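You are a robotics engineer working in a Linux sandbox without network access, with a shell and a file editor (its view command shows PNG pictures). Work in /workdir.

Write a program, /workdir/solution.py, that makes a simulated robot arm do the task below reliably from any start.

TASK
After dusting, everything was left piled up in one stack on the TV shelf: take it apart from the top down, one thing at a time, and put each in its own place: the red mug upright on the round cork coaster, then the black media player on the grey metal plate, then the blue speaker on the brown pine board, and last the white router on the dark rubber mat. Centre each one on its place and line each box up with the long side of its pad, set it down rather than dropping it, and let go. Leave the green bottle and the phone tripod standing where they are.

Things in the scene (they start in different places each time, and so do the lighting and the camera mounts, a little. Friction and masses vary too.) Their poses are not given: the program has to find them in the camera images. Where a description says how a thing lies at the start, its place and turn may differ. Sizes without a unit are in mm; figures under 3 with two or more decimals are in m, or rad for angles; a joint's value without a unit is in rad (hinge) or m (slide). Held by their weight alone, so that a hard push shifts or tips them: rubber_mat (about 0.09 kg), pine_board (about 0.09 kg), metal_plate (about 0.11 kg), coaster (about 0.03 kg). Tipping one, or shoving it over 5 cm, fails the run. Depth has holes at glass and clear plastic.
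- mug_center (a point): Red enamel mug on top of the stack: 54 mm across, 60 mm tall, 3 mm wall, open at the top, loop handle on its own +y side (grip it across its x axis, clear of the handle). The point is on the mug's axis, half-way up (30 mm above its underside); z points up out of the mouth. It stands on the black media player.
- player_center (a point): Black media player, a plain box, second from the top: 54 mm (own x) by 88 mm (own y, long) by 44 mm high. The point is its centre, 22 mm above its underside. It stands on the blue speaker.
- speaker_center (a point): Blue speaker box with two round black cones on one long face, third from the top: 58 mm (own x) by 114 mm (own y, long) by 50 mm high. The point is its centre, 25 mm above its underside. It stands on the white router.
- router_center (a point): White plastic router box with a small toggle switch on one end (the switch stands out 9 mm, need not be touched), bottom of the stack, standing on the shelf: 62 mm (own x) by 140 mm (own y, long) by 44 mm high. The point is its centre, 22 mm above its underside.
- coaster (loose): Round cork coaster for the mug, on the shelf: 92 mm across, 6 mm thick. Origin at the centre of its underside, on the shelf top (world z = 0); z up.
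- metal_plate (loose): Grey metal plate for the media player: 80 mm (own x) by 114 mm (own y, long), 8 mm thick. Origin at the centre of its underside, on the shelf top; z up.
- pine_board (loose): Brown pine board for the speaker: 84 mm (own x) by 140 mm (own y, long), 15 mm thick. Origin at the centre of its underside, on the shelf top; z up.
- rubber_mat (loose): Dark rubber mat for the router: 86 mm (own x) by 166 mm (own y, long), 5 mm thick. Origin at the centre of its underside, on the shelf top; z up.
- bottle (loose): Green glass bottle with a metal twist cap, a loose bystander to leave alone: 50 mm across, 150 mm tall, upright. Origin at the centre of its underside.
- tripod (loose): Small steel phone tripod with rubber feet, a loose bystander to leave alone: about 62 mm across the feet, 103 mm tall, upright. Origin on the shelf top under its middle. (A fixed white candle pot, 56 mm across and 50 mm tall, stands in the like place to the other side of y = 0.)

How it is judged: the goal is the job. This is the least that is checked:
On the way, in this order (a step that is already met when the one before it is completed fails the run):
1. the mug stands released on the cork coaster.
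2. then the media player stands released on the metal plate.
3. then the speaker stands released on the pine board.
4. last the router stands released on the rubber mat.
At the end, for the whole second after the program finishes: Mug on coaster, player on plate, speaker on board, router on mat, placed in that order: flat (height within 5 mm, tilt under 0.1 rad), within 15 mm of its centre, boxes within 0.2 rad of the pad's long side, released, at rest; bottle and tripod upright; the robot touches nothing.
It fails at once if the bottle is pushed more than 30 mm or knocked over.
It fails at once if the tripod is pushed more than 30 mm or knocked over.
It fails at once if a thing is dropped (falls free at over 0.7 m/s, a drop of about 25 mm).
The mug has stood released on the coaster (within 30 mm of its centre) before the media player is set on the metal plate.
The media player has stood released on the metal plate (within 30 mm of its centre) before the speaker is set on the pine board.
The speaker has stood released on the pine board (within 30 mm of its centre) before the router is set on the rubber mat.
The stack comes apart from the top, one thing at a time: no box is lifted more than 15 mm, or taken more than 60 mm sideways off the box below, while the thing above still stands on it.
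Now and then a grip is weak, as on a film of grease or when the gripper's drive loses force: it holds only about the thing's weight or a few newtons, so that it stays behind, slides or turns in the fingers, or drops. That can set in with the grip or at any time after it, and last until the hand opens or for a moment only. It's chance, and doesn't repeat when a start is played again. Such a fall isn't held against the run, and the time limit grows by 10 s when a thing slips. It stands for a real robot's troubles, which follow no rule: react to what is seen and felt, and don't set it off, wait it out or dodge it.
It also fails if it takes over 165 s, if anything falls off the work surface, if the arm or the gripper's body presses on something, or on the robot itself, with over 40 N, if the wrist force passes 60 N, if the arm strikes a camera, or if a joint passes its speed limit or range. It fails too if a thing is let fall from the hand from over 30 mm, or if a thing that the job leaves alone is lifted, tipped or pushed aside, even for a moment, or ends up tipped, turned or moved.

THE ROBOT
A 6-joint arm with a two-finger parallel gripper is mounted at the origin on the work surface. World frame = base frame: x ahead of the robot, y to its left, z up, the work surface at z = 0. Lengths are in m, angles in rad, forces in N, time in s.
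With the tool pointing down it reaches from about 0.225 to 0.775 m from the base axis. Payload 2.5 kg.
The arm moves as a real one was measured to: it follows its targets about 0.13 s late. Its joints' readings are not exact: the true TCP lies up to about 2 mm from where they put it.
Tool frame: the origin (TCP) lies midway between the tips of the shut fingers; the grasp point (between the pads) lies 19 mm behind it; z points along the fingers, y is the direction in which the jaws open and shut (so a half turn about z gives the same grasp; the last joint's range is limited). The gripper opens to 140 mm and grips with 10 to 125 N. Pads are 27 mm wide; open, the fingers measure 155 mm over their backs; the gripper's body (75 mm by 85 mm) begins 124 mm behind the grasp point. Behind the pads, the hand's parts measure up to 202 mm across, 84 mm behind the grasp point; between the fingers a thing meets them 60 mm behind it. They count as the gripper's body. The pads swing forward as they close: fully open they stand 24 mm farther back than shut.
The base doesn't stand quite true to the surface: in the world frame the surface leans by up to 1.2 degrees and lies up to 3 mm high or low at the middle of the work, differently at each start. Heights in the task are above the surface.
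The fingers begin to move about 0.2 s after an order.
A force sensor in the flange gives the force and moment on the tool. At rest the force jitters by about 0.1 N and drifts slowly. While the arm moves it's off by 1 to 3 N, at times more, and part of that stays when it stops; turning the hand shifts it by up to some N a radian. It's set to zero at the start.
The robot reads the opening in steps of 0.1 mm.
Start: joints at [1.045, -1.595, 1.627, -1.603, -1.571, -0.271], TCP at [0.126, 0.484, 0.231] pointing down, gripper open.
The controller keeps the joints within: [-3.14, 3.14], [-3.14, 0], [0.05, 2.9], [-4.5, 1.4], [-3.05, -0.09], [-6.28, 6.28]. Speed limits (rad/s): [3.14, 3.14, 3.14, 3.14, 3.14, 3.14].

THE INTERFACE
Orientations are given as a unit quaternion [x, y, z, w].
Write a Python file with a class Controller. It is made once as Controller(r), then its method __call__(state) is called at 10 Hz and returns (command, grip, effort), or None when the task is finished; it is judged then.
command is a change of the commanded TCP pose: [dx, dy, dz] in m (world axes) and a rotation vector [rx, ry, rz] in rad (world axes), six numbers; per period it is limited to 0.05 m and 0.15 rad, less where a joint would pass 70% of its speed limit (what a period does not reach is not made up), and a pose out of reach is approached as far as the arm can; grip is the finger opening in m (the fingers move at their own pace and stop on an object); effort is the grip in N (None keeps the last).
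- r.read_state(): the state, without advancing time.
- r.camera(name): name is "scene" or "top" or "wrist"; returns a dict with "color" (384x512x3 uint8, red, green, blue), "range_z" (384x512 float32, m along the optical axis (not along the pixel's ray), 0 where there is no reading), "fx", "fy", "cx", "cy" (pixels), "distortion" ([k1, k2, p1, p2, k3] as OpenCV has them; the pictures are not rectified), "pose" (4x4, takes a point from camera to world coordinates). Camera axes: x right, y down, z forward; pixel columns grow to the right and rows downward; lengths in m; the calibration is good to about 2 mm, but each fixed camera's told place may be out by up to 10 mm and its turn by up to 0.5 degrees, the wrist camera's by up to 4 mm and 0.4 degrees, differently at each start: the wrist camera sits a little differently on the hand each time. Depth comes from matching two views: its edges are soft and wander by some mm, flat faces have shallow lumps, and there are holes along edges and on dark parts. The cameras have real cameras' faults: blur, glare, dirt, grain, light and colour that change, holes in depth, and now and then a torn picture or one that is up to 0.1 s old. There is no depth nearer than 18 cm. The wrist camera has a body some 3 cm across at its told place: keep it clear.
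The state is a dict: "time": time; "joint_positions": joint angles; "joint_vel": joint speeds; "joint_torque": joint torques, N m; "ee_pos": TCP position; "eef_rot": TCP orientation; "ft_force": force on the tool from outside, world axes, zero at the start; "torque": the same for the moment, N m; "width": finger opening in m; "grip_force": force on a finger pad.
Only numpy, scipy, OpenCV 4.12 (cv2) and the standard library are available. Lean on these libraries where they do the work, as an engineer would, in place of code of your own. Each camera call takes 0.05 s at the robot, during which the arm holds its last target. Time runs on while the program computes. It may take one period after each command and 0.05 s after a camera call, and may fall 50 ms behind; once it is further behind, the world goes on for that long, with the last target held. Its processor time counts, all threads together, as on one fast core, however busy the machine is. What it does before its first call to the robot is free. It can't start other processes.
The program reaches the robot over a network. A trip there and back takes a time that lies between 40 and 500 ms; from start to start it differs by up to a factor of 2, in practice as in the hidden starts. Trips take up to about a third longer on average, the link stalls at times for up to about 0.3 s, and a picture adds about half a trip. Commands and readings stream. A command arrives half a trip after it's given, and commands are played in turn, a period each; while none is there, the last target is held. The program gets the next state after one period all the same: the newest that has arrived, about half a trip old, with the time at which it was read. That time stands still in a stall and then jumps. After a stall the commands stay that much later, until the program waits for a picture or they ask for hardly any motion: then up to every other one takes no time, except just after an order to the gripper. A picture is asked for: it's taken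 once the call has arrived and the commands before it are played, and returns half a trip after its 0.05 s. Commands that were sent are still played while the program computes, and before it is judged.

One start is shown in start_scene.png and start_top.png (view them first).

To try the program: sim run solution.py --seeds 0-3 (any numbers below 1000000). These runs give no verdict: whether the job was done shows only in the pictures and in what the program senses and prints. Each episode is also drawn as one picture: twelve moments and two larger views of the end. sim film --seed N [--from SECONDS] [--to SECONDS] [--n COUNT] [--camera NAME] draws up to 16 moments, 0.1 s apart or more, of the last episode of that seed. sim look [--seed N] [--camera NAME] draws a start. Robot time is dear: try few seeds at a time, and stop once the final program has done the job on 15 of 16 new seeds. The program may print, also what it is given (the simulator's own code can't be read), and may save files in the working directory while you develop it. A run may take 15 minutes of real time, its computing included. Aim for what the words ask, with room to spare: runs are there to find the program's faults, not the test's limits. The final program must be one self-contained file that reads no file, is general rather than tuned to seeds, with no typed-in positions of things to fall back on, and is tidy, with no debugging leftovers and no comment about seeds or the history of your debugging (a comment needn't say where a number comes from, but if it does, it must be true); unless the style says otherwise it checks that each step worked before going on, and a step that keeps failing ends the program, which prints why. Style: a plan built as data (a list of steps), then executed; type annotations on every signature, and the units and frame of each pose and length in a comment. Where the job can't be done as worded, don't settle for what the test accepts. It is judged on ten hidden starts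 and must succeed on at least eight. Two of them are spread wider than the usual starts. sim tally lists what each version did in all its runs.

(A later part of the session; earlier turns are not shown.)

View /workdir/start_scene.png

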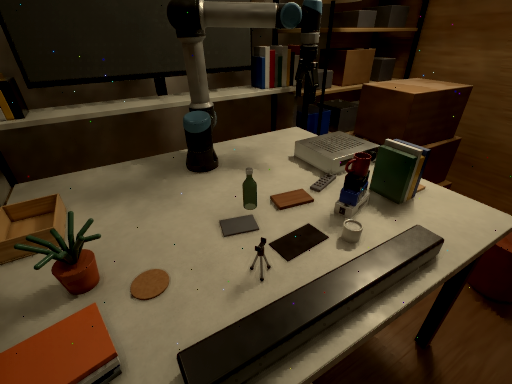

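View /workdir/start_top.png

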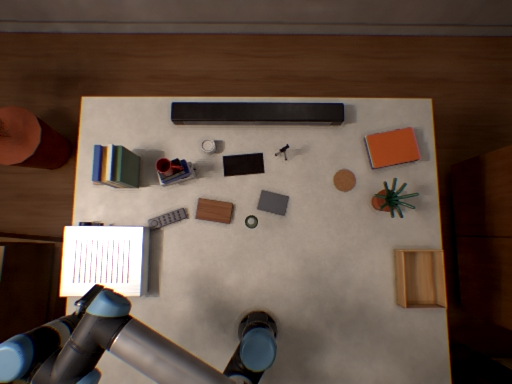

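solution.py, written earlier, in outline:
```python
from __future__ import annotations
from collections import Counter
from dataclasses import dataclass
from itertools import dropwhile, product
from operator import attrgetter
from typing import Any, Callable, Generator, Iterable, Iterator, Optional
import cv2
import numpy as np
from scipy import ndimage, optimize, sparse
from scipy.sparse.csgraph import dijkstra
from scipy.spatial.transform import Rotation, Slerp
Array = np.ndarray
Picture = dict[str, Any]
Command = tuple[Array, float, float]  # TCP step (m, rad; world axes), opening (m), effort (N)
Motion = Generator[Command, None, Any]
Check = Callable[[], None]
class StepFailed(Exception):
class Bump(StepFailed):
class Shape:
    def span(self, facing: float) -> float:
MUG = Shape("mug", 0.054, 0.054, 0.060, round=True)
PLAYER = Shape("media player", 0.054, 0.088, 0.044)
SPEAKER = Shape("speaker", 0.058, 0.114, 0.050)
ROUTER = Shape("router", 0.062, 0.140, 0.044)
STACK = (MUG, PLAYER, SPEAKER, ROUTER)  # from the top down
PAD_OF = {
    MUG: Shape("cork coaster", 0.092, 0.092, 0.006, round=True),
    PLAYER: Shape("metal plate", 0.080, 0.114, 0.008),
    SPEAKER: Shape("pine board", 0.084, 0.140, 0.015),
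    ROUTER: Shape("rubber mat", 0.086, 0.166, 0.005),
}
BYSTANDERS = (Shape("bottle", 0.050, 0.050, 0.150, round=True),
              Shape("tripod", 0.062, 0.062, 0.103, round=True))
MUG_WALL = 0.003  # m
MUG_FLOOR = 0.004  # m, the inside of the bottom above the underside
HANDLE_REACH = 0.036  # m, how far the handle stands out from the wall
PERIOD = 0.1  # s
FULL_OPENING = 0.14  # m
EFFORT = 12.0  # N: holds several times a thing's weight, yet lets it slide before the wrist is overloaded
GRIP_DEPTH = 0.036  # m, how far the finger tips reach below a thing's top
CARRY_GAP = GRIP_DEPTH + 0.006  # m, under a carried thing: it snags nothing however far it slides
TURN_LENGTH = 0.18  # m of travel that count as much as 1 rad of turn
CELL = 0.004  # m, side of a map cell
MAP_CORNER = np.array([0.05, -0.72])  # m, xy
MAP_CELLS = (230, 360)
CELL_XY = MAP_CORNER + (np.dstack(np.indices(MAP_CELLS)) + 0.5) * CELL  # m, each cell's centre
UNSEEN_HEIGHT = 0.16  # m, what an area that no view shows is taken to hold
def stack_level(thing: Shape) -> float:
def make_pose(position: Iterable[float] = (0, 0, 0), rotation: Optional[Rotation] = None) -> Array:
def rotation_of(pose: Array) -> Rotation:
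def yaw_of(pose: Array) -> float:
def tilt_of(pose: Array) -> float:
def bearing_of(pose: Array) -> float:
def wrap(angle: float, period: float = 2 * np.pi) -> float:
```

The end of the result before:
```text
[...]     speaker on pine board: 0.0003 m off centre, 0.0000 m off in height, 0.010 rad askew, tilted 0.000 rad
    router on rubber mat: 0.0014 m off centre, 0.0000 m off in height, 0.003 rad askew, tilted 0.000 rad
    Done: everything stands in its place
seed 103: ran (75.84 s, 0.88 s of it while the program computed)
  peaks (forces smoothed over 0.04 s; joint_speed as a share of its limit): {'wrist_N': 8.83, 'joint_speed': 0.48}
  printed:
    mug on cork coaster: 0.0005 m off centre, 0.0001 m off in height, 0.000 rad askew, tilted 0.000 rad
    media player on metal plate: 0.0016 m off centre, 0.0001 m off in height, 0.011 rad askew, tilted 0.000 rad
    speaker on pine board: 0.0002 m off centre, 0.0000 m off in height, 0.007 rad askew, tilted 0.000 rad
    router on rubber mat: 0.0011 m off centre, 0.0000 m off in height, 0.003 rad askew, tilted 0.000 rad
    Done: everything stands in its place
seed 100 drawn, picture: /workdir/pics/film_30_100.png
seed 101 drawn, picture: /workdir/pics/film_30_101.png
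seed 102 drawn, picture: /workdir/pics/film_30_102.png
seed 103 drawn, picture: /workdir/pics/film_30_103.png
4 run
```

```bash
cd /workdir; wc -l solution.py; grep -E "^(def|class) " solution.py | sed 's/[(:].*//' | sort | uniq -d; sim run solution.py --seeds 104-109
```

```bash
cd /workdir; sed -n '100,/^def unchecked/p' solution.py | head -c 29000
```

```text
1108 solution.py
seed 104: ran (73.48 s, 1.46 s of it while the program computed)
  peaks (forces smoothed over 0.04 s; joint_speed as a share of its limit): {'wrist_N': 8.14, 'joint_speed': 0.55}
  printed:
    mug on cork coaster: 0.0009 m off centre, 0.0000 m off in height, 0.000 rad askew, tilted 0.000 rad
    media player on metal plate: 0.0012 m off centre, 0.0002 m off in height, 0.004 rad askew, tilted 0.000 rad
    speaker on pine board: 0.0012 m off centre, 0.0002 m off in height, 0.006 rad askew, tilted 0.000 rad
    router on rubber mat: 0.0016 m off centre, 0.0000 m off in height, 0.012 rad askew, tilted 0.000 rad
    Done: everything stands in its place
seed 105: ran (82.6 s, 0.83 s of it while the program computed)
  peaks (forces smoothed over 0.04 s; joint_speed as a share of its limit): {'wrist_N': 8.45, 'joint_speed': 0.42}
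  printed:
    mug on cork coaster: 0.0018 m off centre, 0.0001 m off in height, 0.000 rad askew, tilted 0.000 rad
    media player on metal plate: 0.0006 m off centre, 0.0003 m off in height, 0.013 rad askew, tilted 0.000 rad
    speaker on pine board: 0.0009 m off centre, 0.0002 m off in height, 0.013 rad askew, tilted 0.000 rad
    62.4 s: lift (router) failed: the router slipped out of the fingers
    router on rubber mat: 0.0007 m off centre, 0.0002 m off in height, 0.015 rad askew, tilted 0.000 rad
    mug on cork coaster: 0.0019 m off centre, 0.0002 m off in height, 0.000 rad askew, tilted 0.000 rad
    media player on metal plate: 0.0006 m off centre, 0.0002 m off in height, 0.023 rad askew, tilted 0.000 rad
    speaker on pine board: 0.0010 m off centre, 0.0002 m off in height, 0.016 rad askew, tilted 0.000 rad
    Done: everything stands in its place
seed 106: ran (75.71 s, 0.95 s of it while the program computed)
  peaks (forces smoothed over 0.04 s; joint_speed as a share of its limit): {'wrist_N': 8.12, 'joint_speed': 0.44}
  printed:
    mug on cork coaster: 0.0029 m off centre, 0.0001 m off in height, 0.000 rad askew, tilted 0.000 rad
    media player on metal plate: 0.0015 m off centre, 0.0000 m off in height, 0.000 rad askew, tilted 0.000 rad
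    speaker on pine board: 0.0010 m off centre, 0.0001 m off in height, 0.047 rad askew, tilted 0.000 rad
    router on rubber mat: 0.0004 m off centre, 0.0001 m off in height, 0.002 rad askew, tilted 0.000 rad
    Done: everything stands in its place
seed 107: ran (72.1 s, 0.91 s of it while the program computed)
  peaks (forces smoothed over 0.04 s; joint_speed as a share of its limit): {'wrist_N': 5.27, 'joint_speed': 0.44}
  printed:
    mug on cork coaster: 0.0028 m off centre, 0.0003 m off in height, 0.000 rad askew, tilted 0.000 rad
    media player on metal plate: 0.0009 m off centre, 0.0001 m off in height, 0.005 rad askew, tilted 0.000 rad
    speaker on pine board: 0.0005 m off centre, 0.0001 m off in height, 0.002 rad askew, tilted 0.000 rad
    router on rubber mat: 0.0005 m off centre, 0.0001 m off in height, 0.011 rad askew, tilted 0.000 rad
    Done: everything stands in its place
seed 108: ran (72.04 s, 1.31 s of it while the program computed)
  peaks (forces smoothed over 0.04 s; joint_speed as a share of its limit): {'wrist_N': 12.05, 'joint_speed': 0.41}
  printed:
    mug on cork coaster: 0.0044 m off centre, 0.0004 m off in height, 0.000 rad askew, tilted 0.000 rad
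    media player on metal plate: 0.0009 m off centre, 0.0003 m off in height, 0.016 rad askew, tilted 0.000 rad
    speaker on pine board: 0.0020 m off centre, 0.0003 m off in height, 0.011 rad askew, tilted 0.000 rad
    router on rubber mat: 0.0012 m off centre, 0.0002 m off in height, 0.009 rad askew, tilted 0.000 rad
    Done: everything stands in its place
seed 109: ran (89.04 s, 1.32 s of it while the program computed)
  peaks (forces smoothed over 0.04 s; joint_speed as a share of its limit): {'wrist_N': 5.9, 'joint_speed': 0.44}
  printed:
    mug on cork coaster: 0.0030 m off centre, 0.0000 m off in height, 0.000 rad askew, tilted 0.000 rad
    35.2 s: lift (media player) failed: the media player slid in the fingers
    media player on metal plate: 0.0013 m off centre, 0.0001 m off in height, 0.008 rad askew, tilted 0.000 rad
    speaker on pine board: 0.0010 m off centre, 0.0000 m off in height, 0.007 rad askew, tilted 0.000 rad
    router on rubber mat: 0.0009 m off centre, 0.0000 m off in height, 0.016 rad askew, tilted 0.000 rad
    Done: everything stands in its place
seed 104 drawn, picture: /workdir/pics/film_36_104.png
seed 105 drawn, picture: /workdir/pics/film_36_105.png
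seed 106 drawn, picture: /workdir/pics/film_36_106.png
seed 107 drawn, picture: /workdir/pics/film_36_107.png
seed 108 drawn, picture: /workdir/pics/film_36_108.png
seed 109 drawn, picture: /workdir/pics/film_36_109.png
6 run
```

```text
    """Pose from a position (m) and a rotation, both in the parent frame."""
    pose = np.eye(4)
    pose[:3, 3] = position
    if rotation is not None:
        pose[:3, :3] = rotation.as_matrix()
    return pose


def rotation_of(pose: Array) -> Rotation:
    return Rotation.from_matrix(pose[:3, :3])


def yaw_of(pose: Array) -> float:
    """Turn (rad) about the parent's z axis, read from the pose's y axis."""
    return float(np.arctan2(-pose[0, 1], pose[1, 1]))


def tilt_of(pose: Array) -> float:
    """Angle (rad) between the pose's z axis and its parent's."""
    return float(np.arccos(np.clip(pose[2, 2], -1, 1)))


def bearing_of(pose: Array) -> float:
    """Direction (rad) in which the pose lies from the robot's base."""
    return float(np.arctan2(pose[1, 3], pose[0, 3]))


def wrap(angle: float, period: float = 2 * np.pi) -> float:
    """The angle (rad) brought within half a period (rad) of zero."""
    return (angle + period / 2) % period - period / 2


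def upright(position: Iterable[float], yaw: float) -> Array:
    """Pose of a thing that stands at a position (m), turned by yaw (rad)."""
    return make_pose(position, Rotation.from_euler("z", yaw))


def hand_down(position: Iterable[float], heading: float) -> Array:
    """Tool pose at a position (m), pointing down, with the camera towards heading (rad)."""
    return make_pose(position, Rotation.from_euler("xz", [np.pi, heading]))


def raised(pose: Array, height: float) -> Array:
    """The pose moved up by height (m)."""
    return make_pose((0, 0, height)) @ pose


def transform(pose: Array, points: Array) -> Array:
    """Points (m) taken from the pose's own frame to its parent frame."""
    return points @ pose[:3, :3].T + pose[:3, 3]


def levelling(normal: Array) -> Rotation:
    """The shortest turn that takes the normal to +z."""
    return Rotation.align_vectors([[0, 0, 1]], [normal])[0]


def fit_plane(points: Array, bands: Iterable[float]) -> tuple[Array, Array]:
    """Centre (m) and upward normal of a plane, refitted to the points within each band (m)."""
    centre, normal = np.median(points, axis=0), np.array([0.0, 0.0, 1.0])
    for band in bands:
        near = points[np.abs((points - centre) @ normal) < band]
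        if len(near) < 20:
            break
        centre = near.mean(axis=0)
        normal = np.linalg.eigh(np.cov(near.T))[1][:, 0]
        normal = np.copysign(1, normal[2]) * normal
    return centre, normal


def fit_rectangle(xy: Array) -> tuple[Array, float, float, float]:
    """Centre (m), yaw (rad), width and length (m) of the rectangle that the points (m) fill."""
    yaw = np.radians(cv2.minAreaRect(xy.astype(np.float32))[2])
    axes = upright((0, 0, 0), yaw)[:2, :2]
    low, high = np.percentile(xy @ axes, [2, 98], axis=0)
    size = (high - low) / 0.96
    return axes @ (low + high) / 2, yaw + np.pi / 2 * (size[0] > size[1]), size.min(), size.max()


def cells_of(points: Array) -> tuple[Array, Array]:
    """Row and column of the map cell under each point (m)."""
    index = np.clip((points[..., :2] - MAP_CORNER) / CELL, 0, np.subtract(MAP_CELLS, 1)).astype(int)
    return index[..., 0], index[..., 1]


def square(size: int) -> Array:
    """A square kernel, size pixels across."""
    return np.ones((size, size), np.uint8)


def regions(mask: Array, least: int, thinnest: int = 1) -> list[Array]:
    """Connected parts of the mask with enough pixels, after cutting off what is too thin (pixels)."""
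    mask = cv2.morphologyEx(mask.astype(np.uint8), cv2.MORPH_OPEN, square(thinnest))
    count, labels, stats, _ = cv2.connectedComponentsWithStats(mask)
    return [labels == i for i in range(1, count) if stats[i, cv2.CC_STAT_AREA] >= least]


# ---------------------------------------------------------------- seeing

def pixel_rays(picture: Picture) -> Array:
    """Each pixel's point at 1 m of range, in the camera frame, the lens distortion undone."""
    rows, columns = picture["range_z"].shape
    matrix = np.array([[picture["fx"], 0, picture["cx"]], [0, picture["fy"], picture["cy"]], [0, 0, 1]])
    pixels = np.dstack(np.meshgrid(np.arange(columns), np.arange(rows))).astype(np.float32)
    flat = cv2.undistortPoints(pixels.reshape(-1, 1, 2), matrix, np.asarray(picture["distortion"]))
    return np.dstack([flat.reshape(rows, columns, 2), np.ones((rows, columns), np.float32)])


class View:
    """One wrist picture as 3-D points, levelled on the shelf top that it shows."""

    def __init__(self, picture: Picture, rays: Array, camera: Array) -> None:
        """rays: from pixel_rays; camera: its pose as the arm's readings have it."""
        depth = picture["range_z"]
        self.depth = np.where(depth > 0, depth, cv2.medianBlur(depth, 3))  # m
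        self.valid = self.depth > 0
        jump = cv2.morphologyEx(self.depth, cv2.MORPH_GRADIENT, square(3))
        self.solid = self.valid & (jump < 0.02)  # leaves out readings smeared across edges
        local = rays * self.depth[..., None]  # m, camera frame
        sample = transform(camera, local[::4, ::4][self.valid[::4, ::4]])
        sample = sample[np.abs(sample[:, 2]) < 0.025]
        if len(sample) < 200:
            raise StepFailed("the wrist camera does not show the shelf")
        centre, self.normal = fit_plane(sample, (0.01, 0.006, 0.004, 0.0025, 0.002, 0.002))
        altitude = (camera[:3, 3] - centre) @ self.normal  # m, camera above the shelf top
        self.floor = camera[2, 3] - altitude  # m, where the arm's readings put the shelf top here
        self.camera = make_pose((*camera[:2, 3], altitude), levelling(self.normal) * rotation_of(camera))
        self.points = transform(self.camera, local).astype(np.float32)  # m
        self.points[~self.valid] = (0, 0, -1)
        self.height = cv2.medianBlur(np.ascontiguousarray(self.points[..., 2]), 5)  # m


def find_pads(view: View) -> dict[Shape, Array]:
    """Poses of the pads that the view shows whole, told apart by thickness and outline."""
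    found = {}
    for region in regions((view.height > 0.0028) & (view.height < 0.02), 500, 7):
        thickness = np.median(view.height[region])
        top = region & view.valid & (view.height > thickness / 2)
        xy = view.points[top][:, :2]
        centre, yaw, width, length = fit_rectangle(xy)
        across = 2 * np.percentile(np.linalg.norm(xy - centre, axis=1), 99)  # m, over the corners
        for pad in PAD_OF.values():
            spread = 0.93 if pad.round else 1.0  # a disc's points thin out towards its sides
            misfit = max(abs(width - spread * pad.width), abs(length - spread * pad.length),
                         across - pad.width if pad.round else 0)
            if misfit < 0.006 and abs(thickness - pad.height) < 0.0018:
                found[pad] = upright((*centre, 0), yaw)
    return found


def find_boxes(view: View, box: Shape, step: float) -> list[Array]:
    """Poses at which the view shows a top face of the box's size; faces part at a step (m) in height."""
    steps = cv2.morphologyEx(view.height, cv2.MORPH_GRADIENT, square(5))
    smooth = np.dstack([view.points[..., :2], view.height])
    found = []
    for patch in regions(view.valid & (view.height > 0.03) & (steps < step), 300, 3):
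        centre, normal = fit_plane(view.points[patch], (0.02, 0.006, 0.003, 0.002))
        if normal[2] < 0.75:
            continue
        face = make_pose(centre, levelling(normal).inv())
        for top in regions(view.valid & (np.abs((smooth - centre) @ normal) < step), 500, 5):
            if (top & patch).any():
                middle, yaw, width, length = fit_rectangle(transform(np.linalg.inv(face), view.points[top])[:, :2])
                # Rounded edges make a face look a little smaller than it is.
                if -0.008 < width - box.width < 0.004 and -0.011 < length - box.length < 0.006:
                    found.append(face @ upright((*middle, -box.height), yaw))
    return found


def surface_distance(thing: Shape, points: Array) -> Array:
    """Distance (m) of points (m, the thing's frame) from the surfaces that show from above."""
    if thing is not MUG:
        beyond = np.maximum(np.abs(points[:, :2]) - (thing.width / 2, thing.length / 2), 0)
        return np.hypot(np.linalg.norm(beyond, axis=1), points[:, 2] - thing.height)
    outward = np.linalg.norm(points[:, :2], axis=1) - (MUG.width - MUG_WALL) / 2
    along = points[:, 2] - np.clip(points[:, 2], 0, MUG.height - MUG_WALL / 2)
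    wall = np.maximum(np.hypot(outward, along) - MUG_WALL / 3, 0)
    return np.minimum(wall, np.hypot(np.maximum(outward, 0), points[:, 2] - MUG_FLOOR))


def fit_thing(thing: Shape, points: Array, guess: Array, free: list[int], facing: float = 0.0,
              starts: Iterable[tuple[float, float]] = ((0.0, 0.0),)) -> tuple[Array, float]:
    """The pose that lays the thing's surfaces best on the points (m), and the share of them that fit.

    The guess may move along x, y, z (free: 0, 1, 2) and turn about them (3, 4, 5), these being its own
    axes turned by facing (rad).  Each start is a shift (m) along z and a turn (rad) about x to search from.
    """
    points = points[::len(points) // 900 + 1].astype(float)
    pivot = upright((0, 0, thing.height - GRIP_DEPTH / 2), facing)  # the thing's frame: where the pads press
    scale = np.array([0.005, 0.005, 0.005, 0.1, 0.1, 0.1])  # m and rad

    def moved(values: Array) -> Array:
        change = np.zeros(6)
        change[free] = values
        return guess @ pivot @ make_pose(change[:3], Rotation.from_rotvec(change[3:])) @ np.linalg.inv(pivot)

    def misfit(values: Array) -> Array:
        return surface_distance(thing, transform(np.linalg.inv(moved(values)), points))

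    fits = [optimize.least_squares(misfit, np.array([0, 0, shift, turn, 0, 0])[free], loss="cauchy",
                                   f_scale=0.002, x_scale=scale[free], ftol=1e-5, max_nfev=40)
            for shift, turn in starts]
    best = min(fits, key=attrgetter("cost"))
    return moved(best.x), float(np.mean(best.fun < 0.003))


def ring_level(heights: Array, inner: float, outer: float, percentile: float) -> Array:
    """A percentile of the map over the ring between two radii (m) around each cell."""
    radius = CELL * np.hypot(*np.mgrid[-10:11, -10:11])
    return ndimage.percentile_filter(heights, percentile, footprint=(radius >= inner) & (radius <= outer))


def find_mugs(view: View) -> Iterator[Array]:
    """Poses at which the view shows a cup like the mug: a level rim around a hollow, and a handle."""
    radius = MUG.width / 2
    low = view.valid & (view.height < 0.22)
    points, solid = view.points[low], view.solid[low]
    heights = np.zeros(MAP_CELLS, np.float32)
    np.maximum.at(heights, cells_of(points), points[:, 2])
    rim_low, rim_high = (ring_level(cv2.dilate(heights, square(3)), radius - 0.003, radius, p) for p in (15, 90))
    hollow = rim_low - np.maximum(ring_level(heights, 0, 0.011, 70), ring_level(heights, 0.036, 0.038, 60))
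    score = np.minimum(hollow, 0.045) - (rim_high - rim_low)  # m
    for _ in range(6):
        if score.max() < 0.01:
            return
        middle = CELL_XY[np.unravel_index(score.argmax(), MAP_CELLS)]
        score[np.linalg.norm(CELL_XY - middle, axis=2) < 0.015] = 0
        reach = np.linalg.norm(points[:, :2] - middle, axis=1)
        base = np.percentile(points[reach < radius + 0.005, 2], 97) - MUG.height
        cup = points[((reach < radius - 0.009) & solid) | ((reach < radius + 0.006) & (points[:, 2] > base + 0.012))]
        if len(cup) < 300:
            continue
        pose, share = fit_thing(MUG, cup, upright((*middle, base), 0), [0, 1, 2, 3, 4])
        x, y, z = transform(np.linalg.inv(pose), points[reach < 0.07]).T
        out, angle = np.hypot(x, y) - radius, np.arctan2(-x, y)
        sectors = np.unique(angle[(np.abs(out) < 0.005) & (np.abs(z - MUG.height) < 0.006)] // (np.pi / 6))
        inside = np.sum((out < 0) & (z > 0) & (z < 0.04))
        handle = angle[(out > 0.006) & (out < 0.022) & (z > 0.046) & (z < 0.058)]  # its upper arm
        if share > 0.7 and len(sectors) >= 9 and inside > 100 and len(handle) > 15 and tilt_of(pose) < 0.6:
            apart = wrap(handle[:, None] - handle)
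            densest = np.argmax((np.abs(apart) < 0.2).sum(axis=0))
            close = apart[:, densest][np.abs(apart[:, densest]) < 0.35]
            yield pose @ upright((0, 0, 0), handle[densest] + close.mean())


def find_held(view: View, thing: Shape, expected: Array, facing: float) -> Optional[Array]:
    """Pose of the thing, gripped along facing (rad, its own frame); it may have slid down and turned."""
    points = view.points[view.solid & (view.height > 0.004)]
    x, y, z = transform(np.linalg.inv(expected @ upright((0, 0, 0), facing)), points).T
    points = points[(np.abs(x) < thing.span(facing) / 2 - 0.005)
                    & (np.abs(y) < thing.span(facing + np.pi / 2) / 2 + 0.005)
                    & (z > (-0.03 if thing is MUG else 0.002)) & (z < thing.height + 0.03)]
    if len(points) < 150:
        return None
    free = [1, 2, 3] if thing is MUG else [2, 3]  # a box's half-hidden top does not tell where it ends
    starts = ((0, 0), (-0.012, 0), (-0.025, 0), (-0.01, 0.4), (-0.01, -0.4))
    pose, share = fit_thing(thing, points, expected, free, facing, starts)
    return pose if share > 0.5 else None


def camera_bias(readings: list[tuple[int, Array, View]], count: int) -> tuple[Array, Array]:
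    """Split xy readings (index of what was read, value, view) into the count true values and
    an error along the camera's own x and y, which turns with the hand."""
    design = np.vstack([np.hstack([np.kron(np.eye(count)[index], np.eye(2)), view.camera[:2, :2]])
                        for index, _, view in readings]
                       + [0.2 * np.eye(2, 2 * count + 2, 2 * count)])  # no error unless it shows
    values = np.concatenate([value for _, value, _ in readings] + [np.zeros(2)])
    solution = np.linalg.lstsq(design, values, rcond=None)[0]
    return solution[:-2].reshape(count, 2), solution[-2:]


# ---------------------------------------------------------------- keeping clear

def grown(image: Array, margin: float) -> Array:
    """The map with everything in it widened by margin (m)."""
    size = 2 * round(margin / CELL) + 1
    return cv2.dilate(image, cv2.getStructuringElement(cv2.MORPH_ELLIPSE, (size, size)))


def height_map(views: list[View]) -> Array:
    """Height (m) of the highest thing over each map cell."""
    heights, unseen = np.zeros(MAP_CELLS, np.float32), np.ones(MAP_CELLS, bool)
    for view in views:
        points = view.points[view.solid & (view.depth > 0.26)]  # the fingers are nearer
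        np.maximum.at(heights, cells_of(points), points[:, 2])
        unseen[cells_of(points)] = False
    heights = np.minimum(heights, cv2.dilate(cv2.medianBlur(heights, 3), square(3)))
    # Glass and thin legs give no depth: a small tall patch stands for the whole bystander.
    for region, bystander in product(regions(heights > 0.07, 6), BYSTANDERS):
        if region.sum() * CELL ** 2 < 0.003 and abs(heights[region].max() - bystander.height) < 0.02:
            disc = np.linalg.norm(CELL_XY - CELL_XY[region].mean(axis=0), axis=2) < bystander.width / 2
            heights[disc] = np.maximum(heights[disc], bystander.height)
    heights[ndimage.distance_transform_edt(unseen) * CELL > 0.02] = UNSEEN_HEIGHT
    return heights


def lattice(low: Iterable[float], high: Iterable[float], pitch: float = 0.008) -> Array:
    """Points (m) on the faces of the block between two corners (m), at most pitch (m) apart."""
    axes = [np.linspace(a, b, int(np.ceil((b - a) / pitch)) + 1) for a, b in zip(low, high)]
    shell = np.ones([len(axis) for axis in axes], bool)
    shell[1:-1, 1:-1, 1:-1] = False
    return np.stack(np.meshgrid(*axes, indexing="ij"), axis=-1)[shell]


def thing_points(thing: Shape) -> Array:
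    """Points (m, the thing's frame) that outline it."""
    x, y = thing.width / 2, thing.length / 2
    points = lattice((-x, -y, 0), (x, y, thing.height))
    if thing is MUG:
        points[:, :2] *= x / np.maximum(np.linalg.norm(points[:, :2], axis=1, keepdims=True), x)
        points = np.vstack([points, lattice((-0.006, y, 0.008), (0.006, y + HANDLE_REACH, 0.055))])
    return points


def footprint(thing: Shape, pose: Array) -> Array:
    """Mask (0 or 1) of the map cells that the thing covers at a pose."""
    rows, columns = cells_of(transform(pose, thing_points(thing)))
    outline = cv2.convexHull(np.column_stack([columns, rows]).astype(np.int32))
    return cv2.fillConvexPoly(np.zeros(MAP_CELLS, np.uint8), outline, 1)


def tip_setback(opening: float) -> float:
    """How far (m) the finger tips, which swing on links, stand behind the TCP at an opening (m)."""
    return 0.1 - float(np.sqrt(0.1 ** 2 - (opening / 2 - 0.005) ** 2))


def hand_points(opening: float) -> Array:
    """Points (m, tool frame) that outline the fingers, their links, the body and the camera."""
    tip, jaw = -tip_setback(opening), opening / 2
    half = np.vstack([lattice((-0.014, jaw, tip - 0.06), (0.014, jaw + 0.009, tip)),
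                      lattice((-0.015, jaw, -0.16), (0.015, max(jaw + 0.032, 0.066), tip - 0.058), 0.012),
                      lattice((-0.04, 0, -0.25), (0.04, 0.045, -0.14), 0.016),
                      lattice((0.05, 0, -0.25), (0.1, 0.03, -0.2), 0.016)])
    return np.vstack([half, half * (1, -1, 1)])


def reachable(tool: Array) -> bool:
    """Whether the arm has a tool pose within reach with its elbow still bent."""
    x, y, z = transform(tool, np.array([0, 0, -0.346]))  # m, the wrist's centre
    out = np.sqrt(max(x ** 2 + y ** 2 - 0.133 ** 2, 0)) - 0.1  # m, from the shoulder
    return bool(out > 0.12 and np.hypot(out, z - 0.163) < 0.8)


class Room:
    """The free room above a level, as sideways distances to what reaches up to each height."""
    LAYER = 0.005  # m
    COMFORT = 0.02  # m, a gap that counts as wide enough

    def __init__(self, heights: Array, level: float) -> None:
        """heights: the map (m); level (m): that of the support, which is no obstacle."""
        self.heights, self.lowest = heights, level + 0.007
        self.distance = CELL * np.array([
            cv2.distanceTransform((heights < z).astype(np.uint8), cv2.DIST_L2, 5) - 0.5
            for z in np.arange(self.lowest, 0.27, self.LAYER)])

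    def gaps(self, points: Array) -> Array:
        """Sideways distance (m) from each point (m) to the nearest obstacle."""
        layers = np.clip((points[:, 2] - self.lowest) / self.LAYER - 1, 0, len(self.distance) - 1)
        return self.distance[(layers.astype(int), *cells_of(points))]

    def overlap(self, points: Array) -> float:
        """How far (m) the points (m) must rise to be above the obstacles; 0 if they are."""
        below = self.heights[cells_of(points)]
        return float(np.max((below - points[:, 2])[below > self.lowest], initial=0))

    def crowding(self, points: Array) -> float:
        """0 with room all round; about 1 for each point (m) that touches something."""
        return float(np.sum(np.maximum(1 - self.gaps(points) / self.COMFORT, 0) ** 3))


@dataclass(frozen=True)
class Grasp:
    hold: Array  # tool pose in the thing's frame
    facing: float  # rad, the jaws' direction from the thing's x axis
    opening: float  # m, on the way in and out
    goal: Array  # the thing's pose on its pad
    turn: float  # rad, the thing's yaw on its pad less its yaw where it is picked up
    blocked: float  # m, how far above the grip the hand may first touch something on its way down


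def hold_pose(thing: Shape, facing: float, lean: float, shift: float) -> Array:
    """Tool pose (the thing's frame) with the jaws along facing (rad), leaning by lean (rad)
    about the jaws' axis, and shift (m) from the thing's middle along the pads."""
    tip = 0.019 - tip_setback(thing.span(facing))  # m, ahead of the grasp point
    height = thing.height - GRIP_DEPTH + tip * np.cos(lean) + 0.0135 * abs(np.sin(lean))
    return (hand_down((0, 0, height), facing + np.pi / 2) @ make_pose((shift, 0, 0), Rotation.from_euler("y", lean))
            @ make_pose((0, 0, 0.019)))


def choose_grasp(thing: Shape, pose: Array, pad: Array, heights: Array, arm: Arm) -> Grasp:
    """The plainest grasp that leaves the hand room both at the thing's pose and on the pad."""
    level = PAD_OF[thing].height
    here, there = Room(heights, transform(pose, thing_points(thing))[:, 2].min()), Room(heights, level)
    # Each choice comes with its cost, on the scale of Room.crowding.
    spares = {0.024: 0.0, 0.014: 0.4}  # m, the opening beyond the thing's size
    if thing.round:
        facings, shifts = {0.0: 0.0, -0.5: 1.5, 0.5: 1.5}, (0.0,)
        turns = np.linspace(-np.pi, np.pi, 13)
    else:
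        facings, shifts = {0.0: 0.0, np.pi / 2: 8.0}, (0.0, -0.01, 0.01, -0.02, 0.02)
        least = wrap(yaw_of(pad) - yaw_of(pose), np.pi)
        turns = (least, least - np.copysign(np.pi, least))
    goals = [upright((*pad[:2, 3], level), yaw_of(pose) + turn) for turn in turns]
    goal_costs = [there.crowding(transform(goal, thing_points(thing))) + 0.15 * abs(turn)
                  for goal, turn in zip(goals, turns)]
    twist_now, best, best_cost = arm.last_joint(arm.target), None, np.inf
    for facing, spare in product(facings, spares):
        opening = thing.span(facing) + spare
        if opening > FULL_OPENING:
            continue
        hand = hand_points(opening)
        for flip, lean, shift in product((0, np.pi), (0.0, -0.25, 0.25, -0.5, 0.5), shifts):
            hold = hold_pose(thing, facing + flip, lean, shift)
            pick, body = pose @ hold, transform(hold, hand)
            twist, around = arm.last_joint(pick), transform(pose, body)
            if abs(twist) > arm.MAX_TWIST or around[:, 2].min() < 0.002 or not reachable(raised(pick, 0.1)):
                continue
            pick_cost = (here.crowding(around) + facings[facing] + spares[spare] + (shift / 0.008) ** 2
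                         + abs(lean) + np.pi - tilt_of(pick) + 0.05 * abs(twist - twist_now) + 0.02 * abs(twist))
            for goal, turn, goal_cost in zip(goals, turns, goal_costs):
                place = goal @ hold
                if (pick_cost + goal_cost < best_cost and reachable(raised(place, 0.1))
                        and abs(twist - turn + bearing_of(place) - bearing_of(pick)) < arm.MAX_TWIST):
                    cost = pick_cost + goal_cost + there.crowding(transform(goal, body))
                    if cost < best_cost:
                        best, best_cost = Grasp(hold, facing, opening, goal, turn, here.overlap(around)), cost
    if best is None:
        raise StepFailed(f"the {thing.name} or its pad is out of reach")
    return best


def needed_heights(heights: Array, underside: Array, xy: Array, yaw: float) -> Array:
    """Height (m) at each xy (m) at which a load, turned by yaw (rad), just clears the map.

    underside: the load's lowest points (m, the thing's frame).
    """
    turned = transform(upright((0, 0, 0), yaw), underside)
    return (heights[cells_of(xy[..., None, :] + turned[:, :2])] - turned[:, 2]).max(axis=-1)


def cheapest_path(cost: Array, spacing: Array, start: Array, end: Array) -> Array:
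    """Indices along the cheapest way through a 3-D grid of costs per m; spacing in m."""
    ids = np.arange(cost.size).reshape(cost.shape)
    edges = []
    for offset in product((-1, 0, 1), repeat=3):
        if offset > (0, 0, 0):
            a = tuple(slice(max(-d, 0), n - max(d, 0)) for d, n in zip(offset, cost.shape))
            b = tuple(slice(max(d, 0), n - max(-d, 0)) for d, n in zip(offset, cost.shape))
            edges.append(((cost[a] + cost[b]) * np.linalg.norm(spacing * offset), ids[a], ids[b]))
    weights, tails, heads = (np.concatenate([part.ravel() for part in parts]) for parts in zip(*edges))
    graph = sparse.csr_matrix((weights, (tails, heads)), shape=(cost.size, cost.size))
    following = dijkstra(graph, directed=False, indices=ids[tuple(end)], return_predecessors=True)[1]
    path = [ids[tuple(start)]]
    while following[path[-1]] >= 0:
        path.append(following[path[-1]])
    return np.column_stack(np.unravel_index(path, cost.shape))


def rounded(path: Array, radius: float) -> tuple[Array, Array]:
    """The path (m) in even small steps, its corners rounded by radius (m), and the way (m) along it."""
    way = np.concatenate([[0], np.cumsum(np.linalg.norm(np.diff(path, axis=0), axis=1) + 1e-6)])
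    even = np.linspace(0, way[-1], int(way[-1] / 0.003) + 4)
    path = np.column_stack([np.interp(even, way, column) for column in path.T])
    reach = len(path) - 1
    mirrored = np.pad(path, ((reach, reach), (0, 0)), "reflect", reflect_type="odd")  # pins both ends
    return ndimage.gaussian_filter1d(mirrored, min(radius / 0.003, reach / 4), axis=0)[reach:-reach], even


def plan_carry(thing: Shape, hand: Array, start: Array, end: Array, turn: float, heights: Array) -> list[Array]:
    """Poses of the thing, one each period, from start to end while it turns by turn (rad).

    hand: points (m, the thing's frame) that outline the hand that holds it.
    The way goes low and around things rather than over them, so that a slip does little harm.
    """
    load = np.vstack([thing_points(thing) - (0, 0, CARRY_GAP), hand - (0, 0, 0.015)])
    load = load[np.argsort(load[:, 2])]
    underside = load[np.unique(np.round(load[:, :2] / 0.012), axis=0, return_index=True)[1]]
    ends = np.array([(*start[:2, 3], 0), (*end[:2, 3], turn * TURN_LENGTH)])  # m: x, y, turn
    spacing = np.array([0.016, 0.016, 0.26 * TURN_LENGTH])
    spare = np.array([0.2, 0.16, np.pi / 2 * TURN_LENGTH])
    low, high = ends.min(axis=0) - spare, ends.max(axis=0) + spare
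    xs, ys, turns = (np.arange(a, b, step) for a, b, step in zip(low, high, spacing))
    grid = np.dstack(np.meshgrid(xs, ys, indexing="ij"))
    radius = np.linalg.norm(grid, axis=2, keepdims=True)
    cost = 1.0 + 30 * ((radius < 0.3) | (radius > 0.74))
    for margin, weight in ((0.028, 1.0), (0.06, 0.25)):  # m; a wide berth where there is room for one
        wide = grown(heights, margin)
        needed = np.dstack([needed_heights(wide, underside, grid, yaw_of(start) + t / TURN_LENGTH) for t in turns])
        cost = cost + weight * (needed / 0.05) ** 2
    nodes = cheapest_path(cost, spacing, *np.round((ends - low) / spacing).astype(int))
    flat, way = rounded(np.vstack([ends[0], low + spacing * nodes[1:-1], ends[1]]), 0.025)

    near = grown(heights, 0.012)
    z = np.array([needed_heights(near, underside, p[:2], yaw_of(start) + p[2] / TURN_LENGTH) for p in flat])
    z = (z - 2 * np.abs(way[:, None] - way)).max(axis=1)  # ramps in place of steps
    path, way = rounded(np.vstack([(*ends[0], start[2, 3]), np.column_stack([flat, z]),
                                   (*ends[1], end[2, 3])]), 0.008)

    top_speed, acceleration = 0.22, 0.8  # m/s, m/s^2
    bend = np.linalg.norm(np.gradient(np.gradient(path, way, axis=0), way, axis=0), axis=1)
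    squared = np.minimum(top_speed ** 2, acceleration / (bend + 1e-6))
    squared[[0, -1]] = 0
    speed = np.sqrt((squared + 2 * acceleration * np.abs(way[:, None] - way)).min(axis=1))
    times = np.concatenate([[0], np.cumsum(2 * np.diff(way) / (speed[1:] + speed[:-1]))])
    ticks = np.arange(PERIOD, times[-1] + PERIOD, PERIOD)
    return [upright((x, y, z), yaw_of(start) + t / TURN_LENGTH)
            for x, y, t, z in zip(*(np.interp(ticks, times, column) for column in path.T))]


# ---------------------------------------------------------------- moving

def unchecked() -> None:
```

```bash
cd /workdir; cat > off8.py <<'E'
import pickle,sys,glob
import solution
from solution import *
# replan every logged carry and measure the full outline's gap to things over 70 mm tall, away from the two ends
res=[]
for f in sorted(glob.glob('data/r*')):
  d=pickle.load(open(f,'rb'))
  if 'r4_' in f or 'r15' in f or 'r16' in f: continue
  H0=d['scenery']; first={}; last=d['pics'][-1]['poses']
  for p in d['pics']:
    for th in STACK:
      q=p['poses'].get(th.name)
      if q is not None and yaw_of(q)!=0: first.setdefault(th,q)
  class Rb:
    def read_state(s): return d['log'][0][0]
  arm=Arm(d['log'][0][0]); out=[]
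  for k,th in enumerate(STACK):
    H=H0.copy()
    for o in STACK[:k]: H=np.maximum(H,footprint(o,last[o.name])*np.float32(last[o.name][2,3]+o.height))
    for o in STACK[k+1:]: H=np.maximum(H,footprint(o,first[o])*np.float32(first[o][2,3]+o.height))
    g=choose_grasp(th,first[th],last[th.name],H,arm); hand=transform(g.hold,hand_points(th.span(g.facing)))
    path=plan_carry(th,hand,raised(first[th],CARRY_GAP),raised(g.goal,CARRY_GAP),g.turn,H)
    R=Room(np.where(H0>.07,H0,0),0); pts=np.vstack([hand,thing_points(th)])
    gaps=[R.gaps(transform(p,pts)).min() for p in path]
    out.append(f'{gaps[0]*1e3:.0f}/{min(gaps)*1e3:.0f}/{gaps[-1]*1e3:.0f} T{len(path)/10} zmax {max(p[2,3] for p in path[12:] or path)*1e3:.0f}')
  print(f[5:9],' | '.join(out))
E
python3 off8.py
```

```text
r10_ 662/26/26 T2.9 zmax 51 | 89/74/74 T2.4 zmax 52 | 72/34/68 T3.0 zmax 60 | 62/62/139 T1.5 zmax 49
r11_ 646/86/96 T1.7 zmax 51 | 132/30/36 T2.4 zmax 53 | 124/43/43 T3.9 zmax 108 | 112/24/54 T4.0 zmax 94
r12_ 314/32/83 T3.4 zmax 51 | 124/10/10 T2.4 zmax 53 | 120/22/67 T2.9 zmax 94 | 116/62/62 T1.7 zmax 50
r13_ 313/32/83 T3.4 zmax 51 | 124/12/12 T2.4 zmax 53 | 117/22/66 T3.0 zmax 94 | 115/62/62 T1.7 zmax 50
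r14_ 265/26/26 T2.2 zmax 61 | 147/18/18 T2.3 zmax 53 | 34/15/27 T4.4 zmax 60 | 26/26/47 T2.9 zmax 94
r17_ 409/88/88 T2.4 zmax 51 | 84/56/103 T2.8 zmax 53 | 70/42/42 T3.4 zmax 91 | 58/58/85 T1.7 zmax 50
r18_ 201/86/96 T1.7 zmax 52 | 132/30/36 T2.4 zmax 53 | 122/44/44 T4.0 zmax 108 | 110/24/54 T4.0 zmax 94
r19_ 48/24/24 T2.1 zmax 51 | 22/22/110 T4.4 zmax 108 | 19/19/26 T6.0 zmax 60 | 6/6/48 T4.4 zmax 108
r5_7 362/18/18 T1.6 zmax 64 | 53/32/86 T2.3 zmax 53 | 54/54/82 T1.2 zmax 86 | 32/2/2 T6.5 zmax 178
r6_9 828/27/27 T2.1 zmax 51 | 21/21/98 T4.4 zmax 108 | 22/22/22 T6.1 zmax 61 | 12/12/48 T3.7 zmax 108
r7_1 266/22/22 T2.2 zmax 61 | 144/20/20 T2.3 zmax 53 | 32/27/27 T3.8 zmax 94 | 26/26/47 T2.3 zmax 94
r8_1 250/26/96 T2.2 zmax 51 | 18/18/54 T3.9 zmax 60 | 14/14/72 T2.8 zmax 60 | 10/6/83 T2.4 zmax 53
r9_1 150/90/90 T1.8 zmax 51 | 20/20/44 T4.3 zmax 91 | 18/18/65 T2.5 zmax 91 | -2/-2/37 T5.8 zmax 61
```

```bash
cd /workdir; sim run solution.py --seeds 110-115 | cut -c1-130; sim tally | tail -3; python3 - <<'E'
import cv2,glob,numpy as np
ims=[]
for s in range(100,116):
    im=cv2.imread(sorted(glob.glob(f'/workdir/pics/film_*_{s}.png'))[-1]); t=im[675:,600:][100:330,90:530].copy()
    cv2.putText(t,str(s),(4,16),0,.6,(0,255,0),2); ims.append(t)
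cv2.imwrite('/workdir/m.png',np.vstack([np.hstack(ims[i:i+4]) for i in range(0,16,4)]))
E
```

View /workdir/m.png

```text
seed 110: ran (75.39 s, 0.84 s of it while the program computed)
  peaks (forces smoothed over 0.04 s; joint_speed as a share of its limit): {'wrist_N': 14.68, 'joint_speed': 0.46}
  printed:
    mug on cork coaster: 0.0021 m off centre, 0.0001 m off in height, 0.000 rad askew, tilted 0.000 rad
    media player on metal plate: 0.0018 m off centre, 0.0002 m off in height, 0.013 rad askew, tilted 0.000 rad
    speaker on pine board: 0.0015 m off centre, 0.0002 m off in height, 0.001 rad askew, tilted 0.000 rad
    router on rubber mat: 0.0003 m off centre, 0.0002 m off in height, 0.018 rad askew, tilted 0.000 rad
    Done: everything stands in its place
seed 111: ran (70.88 s, 0.86 s of it while the program computed)
  peaks (forces smoothed over 0.04 s; joint_speed as a share of its limit): {'wrist_N': 15.63, 'joint_speed': 0.43}
  printed:
    mug on cork coaster: 0.0019 m off centre, 0.0002 m off in height, 0.000 rad askew, tilted 0.000 rad
    media player on metal plate: 0.0009 m off centre, 0.0002 m off in height, 0.008 rad askew, tilted 0.000 rad
    speaker on pine board: 0.0006 m off centre, 0.0002 m off in height, 0.009 rad askew, tilted 0.000 rad
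    router on rubber mat: 0.0007 m off centre, 0.0002 m off in height, 0.003 rad askew, tilted 0.000 rad
    Done: everything stands in its place
seed 112: ran (71.76 s, 0.99 s of it while the program computed)
  peaks (forces smoothed over 0.04 s; joint_speed as a share of its limit): {'wrist_N': 11.25, 'joint_speed': 0.47}
  printed:
    mug on cork coaster: 0.0040 m off centre, 0.0001 m off in height, 0.000 rad askew, tilted 0.000 rad
    media player on metal plate: 0.0006 m off centre, 0.0000 m off in height, 0.019 rad askew, tilted 0.000 rad
    speaker on pine board: 0.0004 m off centre, 0.0000 m off in height, 0.017 rad askew, tilted 0.000 rad
    router on rubber mat: 0.0010 m off centre, 0.0000 m off in height, 0.001 rad askew, tilted 0.000 rad
    Done: everything stands in its place
seed 113: ran (70.96 s, 1.15 s of it while the program computed)
  peaks (forces smoothed over 0.04 s; joint_speed as a share of its limit): {'wrist_N': 11.55, 'joint_speed': 0.45}
  printed:
    mug on cork coaster: 0.0008 m off centre, 0.0001 m off in height, 0.000 rad askew, tilted 0.000 rad
    media player on metal plate: 0.0014 m off centre, 0.0001 m off in height, 0.008 rad askew, tilted 0.000 rad
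    speaker on pine board: 0.0006 m off centre, 0.0001 m off in height, 0.020 rad askew, tilted 0.000 rad
    router on rubber mat: 0.0006 m off centre, 0.0001 m off in height, 0.006 rad askew, tilted 0.000 rad
    Done: everything stands in its place
seed 114: ran (67.55 s, 0.92 s of it while the program computed)
  peaks (forces smoothed over 0.04 s; joint_speed as a share of its limit): {'wrist_N': 9.34, 'joint_speed': 0.53}
  printed:
    mug on cork coaster: 0.0023 m off centre, 0.0000 m off in height, 0.000 rad askew, tilted 0.000 rad
    media player on metal plate: 0.0012 m off centre, 0.0000 m off in height, 0.016 rad askew, tilted 0.000 rad
    speaker on pine board: 0.0011 m off centre, 0.0001 m off in height, 0.005 rad askew, tilted 0.000 rad
    router on rubber mat: 0.0011 m off centre, 0.0000 m off in height, 0.004 rad askew, tilted 0.000 rad
    Done: everything stands in its place
seed 115: ran (72.98 s, 1.02 s of it while the program computed)
  peaks (forces smoothed over 0.04 s; joint_speed as a share of its limit): {'wrist_N': 9.22, 'joint_speed': 0.45}
  printed:
    mug on cork coaster: 0.0015 m off centre, 0.0001 m off in height, 0.000 rad askew, tilted 0.000 rad
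    media player on metal plate: 0.0014 m off centre, 0.0001 m off in height, 0.014 rad askew, tilted 0.000 rad
    speaker on pine board: 0.0012 m off centre, 0.0002 m off in height, 0.003 rad askew, tilted 0.000 rad
    router on rubber mat: 0.0008 m off centre, 0.0001 m off in height, 0.006 rad askew, tilted 0.000 rad
    Done: everything stands in its place
seed 110 drawn, picture: /workdir/pics/film_42_110.png
seed 111 drawn, picture: /workdir/pics/film_42_111.png
seed 112 drawn, picture: /workdir/pics/film_42_112.png
seed 113 drawn, picture: /workdir/pics/film_42_113.png
seed 114 drawn, picture: /workdir/pics/film_42_114.png
seed 115 drawn, picture: /workdir/pics/film_42_115.png
6 run
version 12, devp.py: 1 runs, on seeds 3; peak wrist force 40 N, highest fall 0 mm, largest shift of a thing to be left alone 0 mm
version 13, devj.py: 2 runs, on seeds 3,14; peak wrist force 45 N, highest fall 24 mm, largest shift of a thing to be left alone 0 mm
version 14, solution.py as it stands: 16 runs, on seeds 100-115; peak wrist force 16 N, highest fall 0 mm, largest shift of a thing to be left alone 0 mm
```

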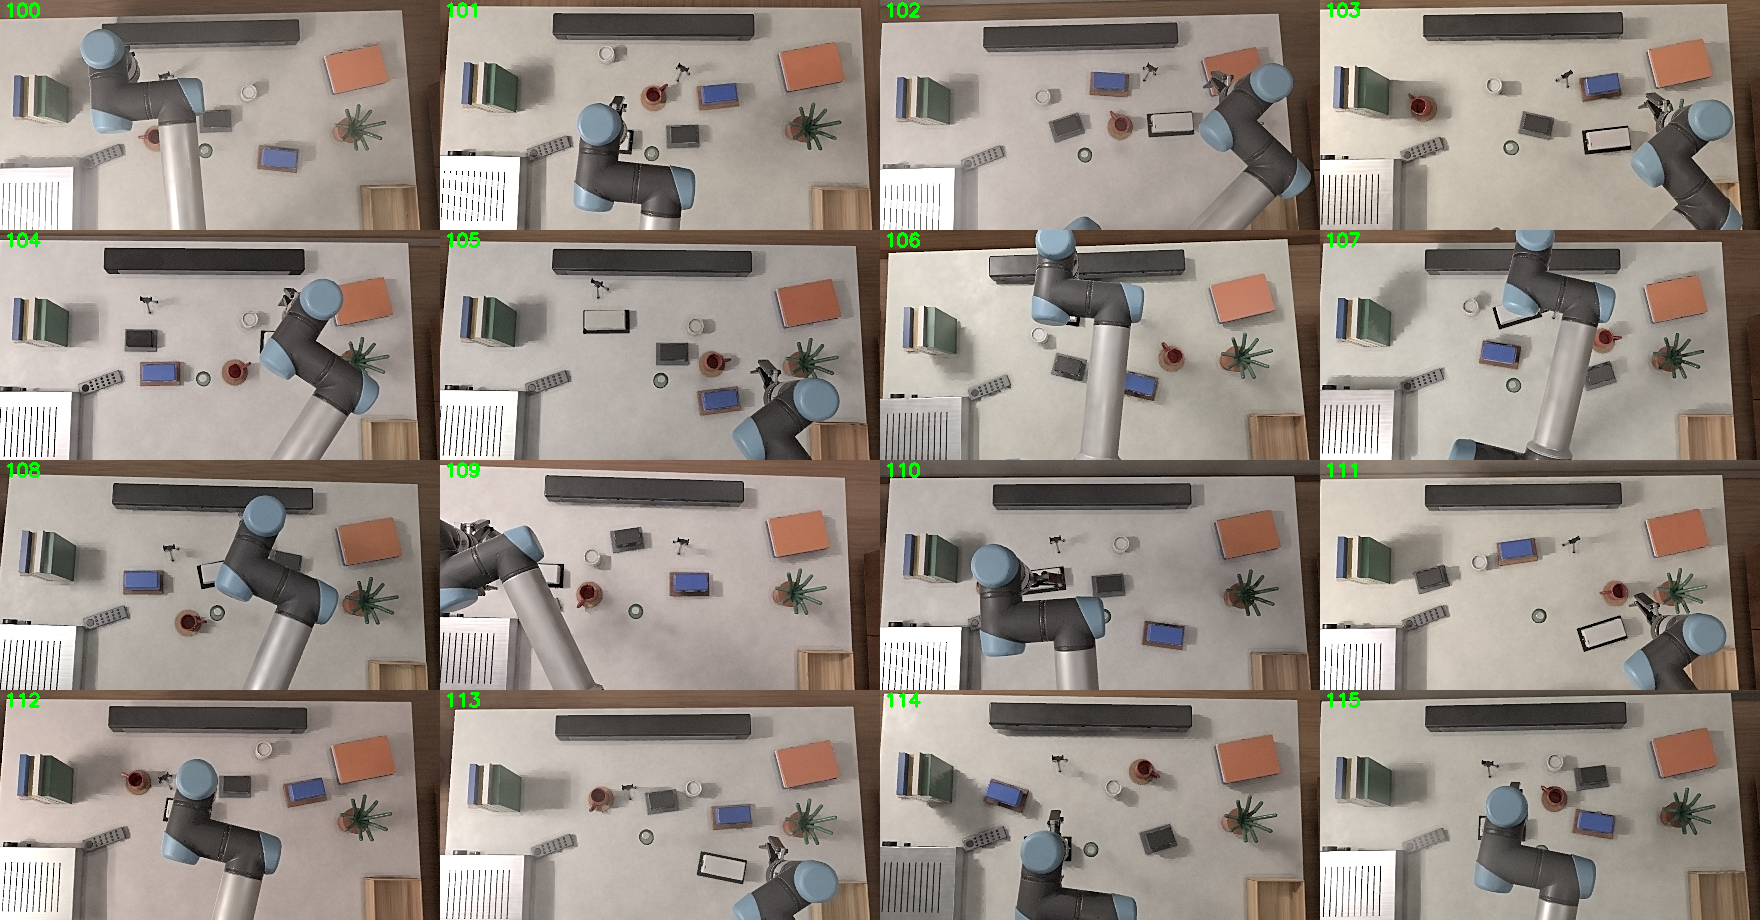

